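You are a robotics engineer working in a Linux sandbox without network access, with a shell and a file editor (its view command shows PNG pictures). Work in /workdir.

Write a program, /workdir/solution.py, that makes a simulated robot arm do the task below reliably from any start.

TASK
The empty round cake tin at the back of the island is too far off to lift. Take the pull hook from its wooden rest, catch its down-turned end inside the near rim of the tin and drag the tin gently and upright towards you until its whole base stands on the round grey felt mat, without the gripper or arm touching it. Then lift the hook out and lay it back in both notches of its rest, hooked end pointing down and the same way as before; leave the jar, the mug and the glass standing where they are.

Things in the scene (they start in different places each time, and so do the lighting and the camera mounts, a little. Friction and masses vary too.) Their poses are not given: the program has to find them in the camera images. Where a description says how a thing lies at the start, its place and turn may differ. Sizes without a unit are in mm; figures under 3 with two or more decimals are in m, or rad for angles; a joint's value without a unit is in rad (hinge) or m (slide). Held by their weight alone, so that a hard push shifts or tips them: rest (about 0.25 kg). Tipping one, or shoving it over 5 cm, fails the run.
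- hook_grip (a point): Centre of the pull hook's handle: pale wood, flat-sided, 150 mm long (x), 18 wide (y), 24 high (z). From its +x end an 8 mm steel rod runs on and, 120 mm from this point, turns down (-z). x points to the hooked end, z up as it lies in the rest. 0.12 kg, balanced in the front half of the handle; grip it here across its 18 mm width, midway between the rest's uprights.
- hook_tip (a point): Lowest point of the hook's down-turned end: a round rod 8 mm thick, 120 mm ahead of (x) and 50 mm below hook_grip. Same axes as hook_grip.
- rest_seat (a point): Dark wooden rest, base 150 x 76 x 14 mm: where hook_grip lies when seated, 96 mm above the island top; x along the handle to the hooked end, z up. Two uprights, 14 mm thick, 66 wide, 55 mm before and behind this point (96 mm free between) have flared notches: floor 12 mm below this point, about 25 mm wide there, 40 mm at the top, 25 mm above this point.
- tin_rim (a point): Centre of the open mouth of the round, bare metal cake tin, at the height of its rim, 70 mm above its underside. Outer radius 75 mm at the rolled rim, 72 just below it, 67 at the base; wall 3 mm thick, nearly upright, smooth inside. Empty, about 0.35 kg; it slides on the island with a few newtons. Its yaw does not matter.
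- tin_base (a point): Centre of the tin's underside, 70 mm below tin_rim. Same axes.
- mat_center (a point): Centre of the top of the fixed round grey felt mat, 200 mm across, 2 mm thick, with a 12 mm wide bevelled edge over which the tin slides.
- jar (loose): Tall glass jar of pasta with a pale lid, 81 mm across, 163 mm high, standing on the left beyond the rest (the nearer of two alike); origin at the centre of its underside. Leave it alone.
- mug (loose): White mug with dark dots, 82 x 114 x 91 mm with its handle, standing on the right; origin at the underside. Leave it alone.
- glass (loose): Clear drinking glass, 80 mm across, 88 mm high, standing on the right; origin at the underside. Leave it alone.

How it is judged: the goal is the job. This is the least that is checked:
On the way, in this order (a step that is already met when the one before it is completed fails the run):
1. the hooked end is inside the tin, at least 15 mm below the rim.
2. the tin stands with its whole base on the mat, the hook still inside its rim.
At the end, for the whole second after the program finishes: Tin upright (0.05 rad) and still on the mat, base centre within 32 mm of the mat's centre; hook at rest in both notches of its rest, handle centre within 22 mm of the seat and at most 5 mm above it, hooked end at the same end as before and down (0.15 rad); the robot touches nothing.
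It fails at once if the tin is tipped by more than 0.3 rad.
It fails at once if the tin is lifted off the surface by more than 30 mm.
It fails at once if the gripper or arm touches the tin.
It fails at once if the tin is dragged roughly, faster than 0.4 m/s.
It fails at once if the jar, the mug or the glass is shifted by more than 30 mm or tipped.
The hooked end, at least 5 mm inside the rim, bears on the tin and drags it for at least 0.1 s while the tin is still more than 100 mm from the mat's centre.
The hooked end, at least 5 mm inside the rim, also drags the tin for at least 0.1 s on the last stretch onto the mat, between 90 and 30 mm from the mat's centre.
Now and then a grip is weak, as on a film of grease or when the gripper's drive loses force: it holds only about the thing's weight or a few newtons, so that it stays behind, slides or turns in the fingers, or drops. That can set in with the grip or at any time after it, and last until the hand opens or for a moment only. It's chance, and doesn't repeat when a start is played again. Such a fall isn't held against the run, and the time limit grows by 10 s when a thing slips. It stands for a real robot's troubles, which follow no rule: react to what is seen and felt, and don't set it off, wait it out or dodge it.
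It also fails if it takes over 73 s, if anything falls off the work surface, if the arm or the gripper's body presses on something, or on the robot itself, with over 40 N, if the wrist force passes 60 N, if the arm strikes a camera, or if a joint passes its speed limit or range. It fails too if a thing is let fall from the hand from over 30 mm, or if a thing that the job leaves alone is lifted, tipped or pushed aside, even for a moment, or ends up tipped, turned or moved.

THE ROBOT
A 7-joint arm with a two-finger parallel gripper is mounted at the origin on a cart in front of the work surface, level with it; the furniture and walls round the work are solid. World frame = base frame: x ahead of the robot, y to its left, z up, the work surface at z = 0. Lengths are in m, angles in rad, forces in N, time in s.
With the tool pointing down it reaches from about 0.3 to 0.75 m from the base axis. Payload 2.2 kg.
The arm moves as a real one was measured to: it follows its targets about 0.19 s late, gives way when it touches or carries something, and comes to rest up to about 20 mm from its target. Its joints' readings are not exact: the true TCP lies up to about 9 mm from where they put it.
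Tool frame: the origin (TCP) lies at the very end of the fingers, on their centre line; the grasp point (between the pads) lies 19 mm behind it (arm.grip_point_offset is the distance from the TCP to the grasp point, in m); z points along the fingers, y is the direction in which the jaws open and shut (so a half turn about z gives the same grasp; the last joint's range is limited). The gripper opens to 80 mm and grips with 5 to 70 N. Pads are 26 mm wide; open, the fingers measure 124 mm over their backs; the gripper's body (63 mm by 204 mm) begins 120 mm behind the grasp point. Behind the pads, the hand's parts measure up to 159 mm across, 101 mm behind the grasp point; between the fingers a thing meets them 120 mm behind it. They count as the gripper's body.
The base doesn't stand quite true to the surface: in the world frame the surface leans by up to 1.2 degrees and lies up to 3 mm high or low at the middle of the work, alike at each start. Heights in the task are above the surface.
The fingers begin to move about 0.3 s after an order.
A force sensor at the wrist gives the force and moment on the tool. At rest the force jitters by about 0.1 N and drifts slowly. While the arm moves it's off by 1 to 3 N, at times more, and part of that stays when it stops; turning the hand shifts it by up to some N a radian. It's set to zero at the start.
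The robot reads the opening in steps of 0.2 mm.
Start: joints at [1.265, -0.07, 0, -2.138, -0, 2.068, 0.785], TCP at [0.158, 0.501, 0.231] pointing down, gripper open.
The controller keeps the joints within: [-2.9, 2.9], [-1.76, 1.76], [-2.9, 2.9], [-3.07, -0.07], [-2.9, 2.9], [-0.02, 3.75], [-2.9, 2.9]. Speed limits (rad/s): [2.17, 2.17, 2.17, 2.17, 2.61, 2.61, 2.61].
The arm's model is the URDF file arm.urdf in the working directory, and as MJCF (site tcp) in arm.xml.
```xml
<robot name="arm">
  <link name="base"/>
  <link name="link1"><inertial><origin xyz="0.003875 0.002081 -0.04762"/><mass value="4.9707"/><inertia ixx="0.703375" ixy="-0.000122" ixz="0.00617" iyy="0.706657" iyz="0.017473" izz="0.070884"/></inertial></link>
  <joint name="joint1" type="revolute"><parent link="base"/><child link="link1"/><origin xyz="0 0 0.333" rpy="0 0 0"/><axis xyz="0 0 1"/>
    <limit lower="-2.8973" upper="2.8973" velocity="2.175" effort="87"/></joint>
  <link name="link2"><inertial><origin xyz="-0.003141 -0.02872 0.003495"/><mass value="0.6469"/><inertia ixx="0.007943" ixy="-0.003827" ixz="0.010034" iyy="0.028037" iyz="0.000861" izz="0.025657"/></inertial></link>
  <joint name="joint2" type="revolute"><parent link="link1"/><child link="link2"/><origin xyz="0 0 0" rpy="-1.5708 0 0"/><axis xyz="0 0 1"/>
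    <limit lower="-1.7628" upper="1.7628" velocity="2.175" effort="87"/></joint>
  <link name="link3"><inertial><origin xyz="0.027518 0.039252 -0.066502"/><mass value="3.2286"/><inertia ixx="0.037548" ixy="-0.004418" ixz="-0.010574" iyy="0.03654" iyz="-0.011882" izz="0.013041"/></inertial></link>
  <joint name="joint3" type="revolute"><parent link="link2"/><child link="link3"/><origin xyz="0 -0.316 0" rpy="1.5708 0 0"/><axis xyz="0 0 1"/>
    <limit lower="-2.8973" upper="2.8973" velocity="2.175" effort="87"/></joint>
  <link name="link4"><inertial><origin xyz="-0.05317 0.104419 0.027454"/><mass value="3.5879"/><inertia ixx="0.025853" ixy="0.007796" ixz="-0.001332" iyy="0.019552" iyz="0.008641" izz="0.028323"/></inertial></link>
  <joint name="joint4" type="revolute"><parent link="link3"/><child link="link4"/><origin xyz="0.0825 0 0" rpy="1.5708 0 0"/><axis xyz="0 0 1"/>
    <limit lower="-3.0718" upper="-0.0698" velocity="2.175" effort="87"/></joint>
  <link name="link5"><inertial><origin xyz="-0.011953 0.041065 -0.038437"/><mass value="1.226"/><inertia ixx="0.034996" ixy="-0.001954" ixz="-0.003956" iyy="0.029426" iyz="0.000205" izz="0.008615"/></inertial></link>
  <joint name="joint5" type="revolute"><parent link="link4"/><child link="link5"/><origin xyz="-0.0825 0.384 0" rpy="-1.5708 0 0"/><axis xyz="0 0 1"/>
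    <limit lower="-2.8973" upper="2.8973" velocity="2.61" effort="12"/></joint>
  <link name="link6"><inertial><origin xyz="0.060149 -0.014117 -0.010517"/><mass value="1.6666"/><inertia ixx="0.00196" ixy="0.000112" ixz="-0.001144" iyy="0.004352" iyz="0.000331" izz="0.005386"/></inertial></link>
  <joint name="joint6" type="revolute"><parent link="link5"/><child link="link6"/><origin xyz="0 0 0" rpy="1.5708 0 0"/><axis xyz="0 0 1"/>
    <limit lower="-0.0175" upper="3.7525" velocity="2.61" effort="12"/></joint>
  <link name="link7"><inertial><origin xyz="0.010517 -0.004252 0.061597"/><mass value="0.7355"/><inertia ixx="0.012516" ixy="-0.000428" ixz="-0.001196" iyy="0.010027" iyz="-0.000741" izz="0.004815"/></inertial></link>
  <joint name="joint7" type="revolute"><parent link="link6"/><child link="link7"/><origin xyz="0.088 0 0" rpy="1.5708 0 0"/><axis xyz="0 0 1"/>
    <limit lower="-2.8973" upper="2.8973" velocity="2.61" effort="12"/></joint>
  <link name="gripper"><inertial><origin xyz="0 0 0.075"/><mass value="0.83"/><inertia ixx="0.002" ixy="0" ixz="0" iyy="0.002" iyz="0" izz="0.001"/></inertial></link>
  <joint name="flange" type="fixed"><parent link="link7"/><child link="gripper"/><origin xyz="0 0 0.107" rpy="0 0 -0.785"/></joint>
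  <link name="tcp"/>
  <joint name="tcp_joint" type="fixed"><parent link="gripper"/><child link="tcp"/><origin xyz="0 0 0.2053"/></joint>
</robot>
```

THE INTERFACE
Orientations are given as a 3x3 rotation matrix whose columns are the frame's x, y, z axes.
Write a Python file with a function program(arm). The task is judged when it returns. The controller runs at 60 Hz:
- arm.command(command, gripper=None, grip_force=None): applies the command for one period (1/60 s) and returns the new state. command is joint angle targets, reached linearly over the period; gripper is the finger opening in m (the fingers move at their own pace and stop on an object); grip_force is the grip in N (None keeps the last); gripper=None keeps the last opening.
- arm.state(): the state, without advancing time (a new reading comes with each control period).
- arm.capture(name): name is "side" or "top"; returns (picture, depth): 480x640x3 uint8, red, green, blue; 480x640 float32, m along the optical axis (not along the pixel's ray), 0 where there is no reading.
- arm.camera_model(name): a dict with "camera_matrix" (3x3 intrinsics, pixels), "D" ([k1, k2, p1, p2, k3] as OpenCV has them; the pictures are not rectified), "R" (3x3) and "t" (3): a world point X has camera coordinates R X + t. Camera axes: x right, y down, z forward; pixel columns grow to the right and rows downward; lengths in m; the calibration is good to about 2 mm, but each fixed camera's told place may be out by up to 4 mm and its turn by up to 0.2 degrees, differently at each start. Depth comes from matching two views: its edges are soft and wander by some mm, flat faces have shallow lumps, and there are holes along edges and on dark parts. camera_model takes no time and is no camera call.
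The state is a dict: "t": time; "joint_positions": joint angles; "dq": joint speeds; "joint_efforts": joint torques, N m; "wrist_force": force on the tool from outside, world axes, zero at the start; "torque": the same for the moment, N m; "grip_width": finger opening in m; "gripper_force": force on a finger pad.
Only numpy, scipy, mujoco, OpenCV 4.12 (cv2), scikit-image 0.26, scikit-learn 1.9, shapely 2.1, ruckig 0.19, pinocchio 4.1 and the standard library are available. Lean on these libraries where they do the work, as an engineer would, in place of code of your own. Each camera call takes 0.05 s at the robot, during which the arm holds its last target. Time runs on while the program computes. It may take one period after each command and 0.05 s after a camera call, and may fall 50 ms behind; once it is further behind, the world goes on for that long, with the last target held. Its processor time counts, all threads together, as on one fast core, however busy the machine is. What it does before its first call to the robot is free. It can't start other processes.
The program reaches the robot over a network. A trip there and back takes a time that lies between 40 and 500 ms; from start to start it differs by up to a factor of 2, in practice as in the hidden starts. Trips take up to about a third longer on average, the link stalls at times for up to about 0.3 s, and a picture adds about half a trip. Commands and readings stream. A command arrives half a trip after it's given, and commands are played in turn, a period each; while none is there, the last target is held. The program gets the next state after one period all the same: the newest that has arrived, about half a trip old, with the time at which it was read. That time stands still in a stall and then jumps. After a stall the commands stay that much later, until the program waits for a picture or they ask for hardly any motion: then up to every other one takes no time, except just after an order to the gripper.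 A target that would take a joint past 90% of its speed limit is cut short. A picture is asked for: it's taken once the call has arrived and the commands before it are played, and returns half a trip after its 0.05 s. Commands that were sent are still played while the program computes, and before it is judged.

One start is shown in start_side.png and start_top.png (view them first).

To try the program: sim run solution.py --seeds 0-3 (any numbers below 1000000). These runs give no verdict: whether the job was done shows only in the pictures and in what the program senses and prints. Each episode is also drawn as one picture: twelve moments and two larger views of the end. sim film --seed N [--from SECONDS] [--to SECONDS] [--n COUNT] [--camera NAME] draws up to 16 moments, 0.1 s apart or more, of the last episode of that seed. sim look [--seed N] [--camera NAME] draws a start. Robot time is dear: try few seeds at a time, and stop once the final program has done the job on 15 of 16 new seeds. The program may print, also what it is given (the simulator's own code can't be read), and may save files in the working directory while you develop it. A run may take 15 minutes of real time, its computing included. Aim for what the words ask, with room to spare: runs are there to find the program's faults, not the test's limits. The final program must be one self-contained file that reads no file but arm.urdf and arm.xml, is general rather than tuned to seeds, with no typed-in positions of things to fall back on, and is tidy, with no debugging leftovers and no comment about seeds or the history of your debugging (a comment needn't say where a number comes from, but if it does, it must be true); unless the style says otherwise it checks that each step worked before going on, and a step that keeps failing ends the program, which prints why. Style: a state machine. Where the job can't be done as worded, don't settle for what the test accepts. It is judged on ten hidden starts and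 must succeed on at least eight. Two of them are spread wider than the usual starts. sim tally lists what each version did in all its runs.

View /workdir/start_side.png

View /workdir/start_top.png

```bash
cd /workdir; ls -la; cat arm.xml; sim --help; sim run --help; nproc; which python python3
```

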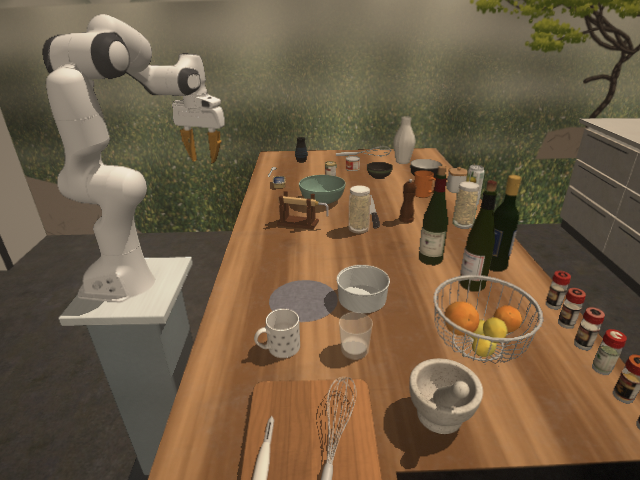

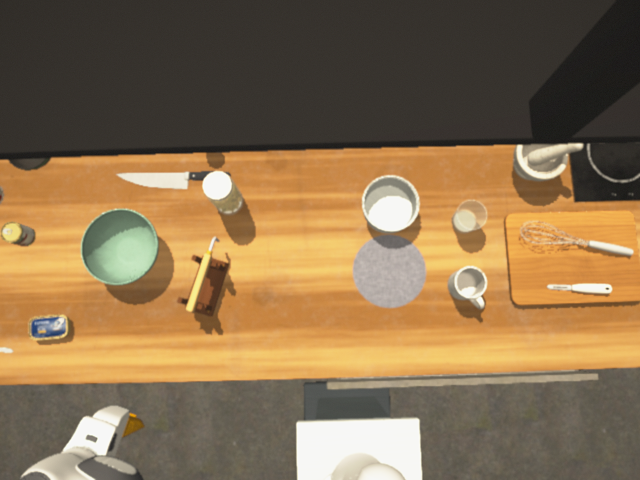

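```text
total 784
drwxr-xr-x  3 agent agent   4096 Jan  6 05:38 .
drwxr-xr-x 23 root  root    4096 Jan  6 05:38 ..
-rw-r--r--  1 agent agent   3568 Jan  1  1970 arm.urdf
-rw-r--r--  1 agent agent   2537 Jan  1  1970 arm.xml
drwxr-xr-x  2 agent agent   4096 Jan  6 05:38 pics
-rw-r--r--  1 agent agent 421523 Jan  1  1970 start_side.png
-rw-r--r--  1 agent agent 358113 Jan  1  1970 start_top.png
<mujoco model="arm">
  <compiler angle="radian" eulerseq="XYZ"/>
  <worldbody>
    <body name="link1" pos="0 0 0.333" euler="0 0 0">
      <joint name="joint1" axis="0 0 1" range="-2.8973 2.8973" armature="0.161"/>
      <inertial pos="0.003875 0.002081 -0.04762" mass="4.9707" fullinertia="0.703375 0.706657 0.070884 -0.000122 0.00617 0.017473"/>
      <body name="link2" pos="0 0 0" euler="-1.5708 0 0">
        <joint name="joint2" axis="0 0 1" range="-1.7628 1.7628" armature="0.236"/>
        <inertial pos="-0.003141 -0.02872 0.003495" mass="0.6469" fullinertia="0.007943 0.028037 0.025657 -0.003827 0.010034 0.000861"/>
        <body name="link3" pos="0 -0.316 0" euler="1.5708 0 0">
          <joint name="joint3" axis="0 0 1" range="-2.8973 2.8973" armature="0.154"/>
          <inertial pos="0.027518 0.039252 -0.066502" mass="3.2286" fullinertia="0.037548 0.03654 0.013041 -0.004418 -0.010574 -0.011882"/>
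          <body name="link4" pos="0.0825 0 0" euler="1.5708 0 0">
            <joint name="joint4" axis="0 0 1" range="-3.0718 -0.0698" armature="0.104"/>
            <inertial pos="-0.05317 0.104419 0.027454" mass="3.5879" fullinertia="0.025853 0.019552 0.028323 0.007796 -0.001332 0.008641"/>
            <body name="link5" pos="-0.0825 0.384 0" euler="-1.5708 0 0">
              <joint name="joint5" axis="0 0 1" range="-2.8973 2.8973" armature="0.0567"/>
              <inertial pos="-0.011953 0.041065 -0.038437" mass="1.226" fullinertia="0.034996 0.029426 0.008615 -0.001954 -0.003956 0.000205"/>
              <body name="link6" pos="0 0 0" euler="1.5708 0 0">
                <joint name="joint6" axis="0 0 1" range="-0.0175 3.7525" armature="0.0485"/>
                <inertial pos="0.060149 -0.014117 -0.010517" mass="1.6666" fullinertia="0.00196 0.004352 0.005386 0.000112 -0.001144 0.000331"/>
                <body name="link7" pos="0.088 0 0" euler="1.5708 0 0">
                  <joint name="joint7" axis="0 0 1" range="-2.8973 2.8973" armature="0.033"/>
                  <inertial pos="0.010517 -0.004252 0.061597" mass="0.7355" fullinertia="0.012516 0.010027 0.004815 -0.000428 -0.001196 -0.000741"/>
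                  <body name="gripper" pos="0 0 0.107" euler="0 0 -0.785">
                    <inertial pos="0 0 0.075" mass="0.83" diaginertia="0.002 0.002 0.001"/>
                    <site name="tcp" pos="0 0 0.2053"/>
                  </body>
                </body>
              </body>
            </body>
          </body>
        </body>
      </body>
    </body>
  </worldbody>
</mujoco>usage: sim [-h] {run,look,film,tally} ...

positional arguments:
  {run,look,film,tally}

options:
  -h, --help            show this help message and exit
usage: sim run [-h] [--seeds SEEDS] [--film] program

positional arguments:
  program

options:
  -h, --help     show this help message and exit
  --seeds SEEDS
  --film
4
/bin/python
/bin/python3
```

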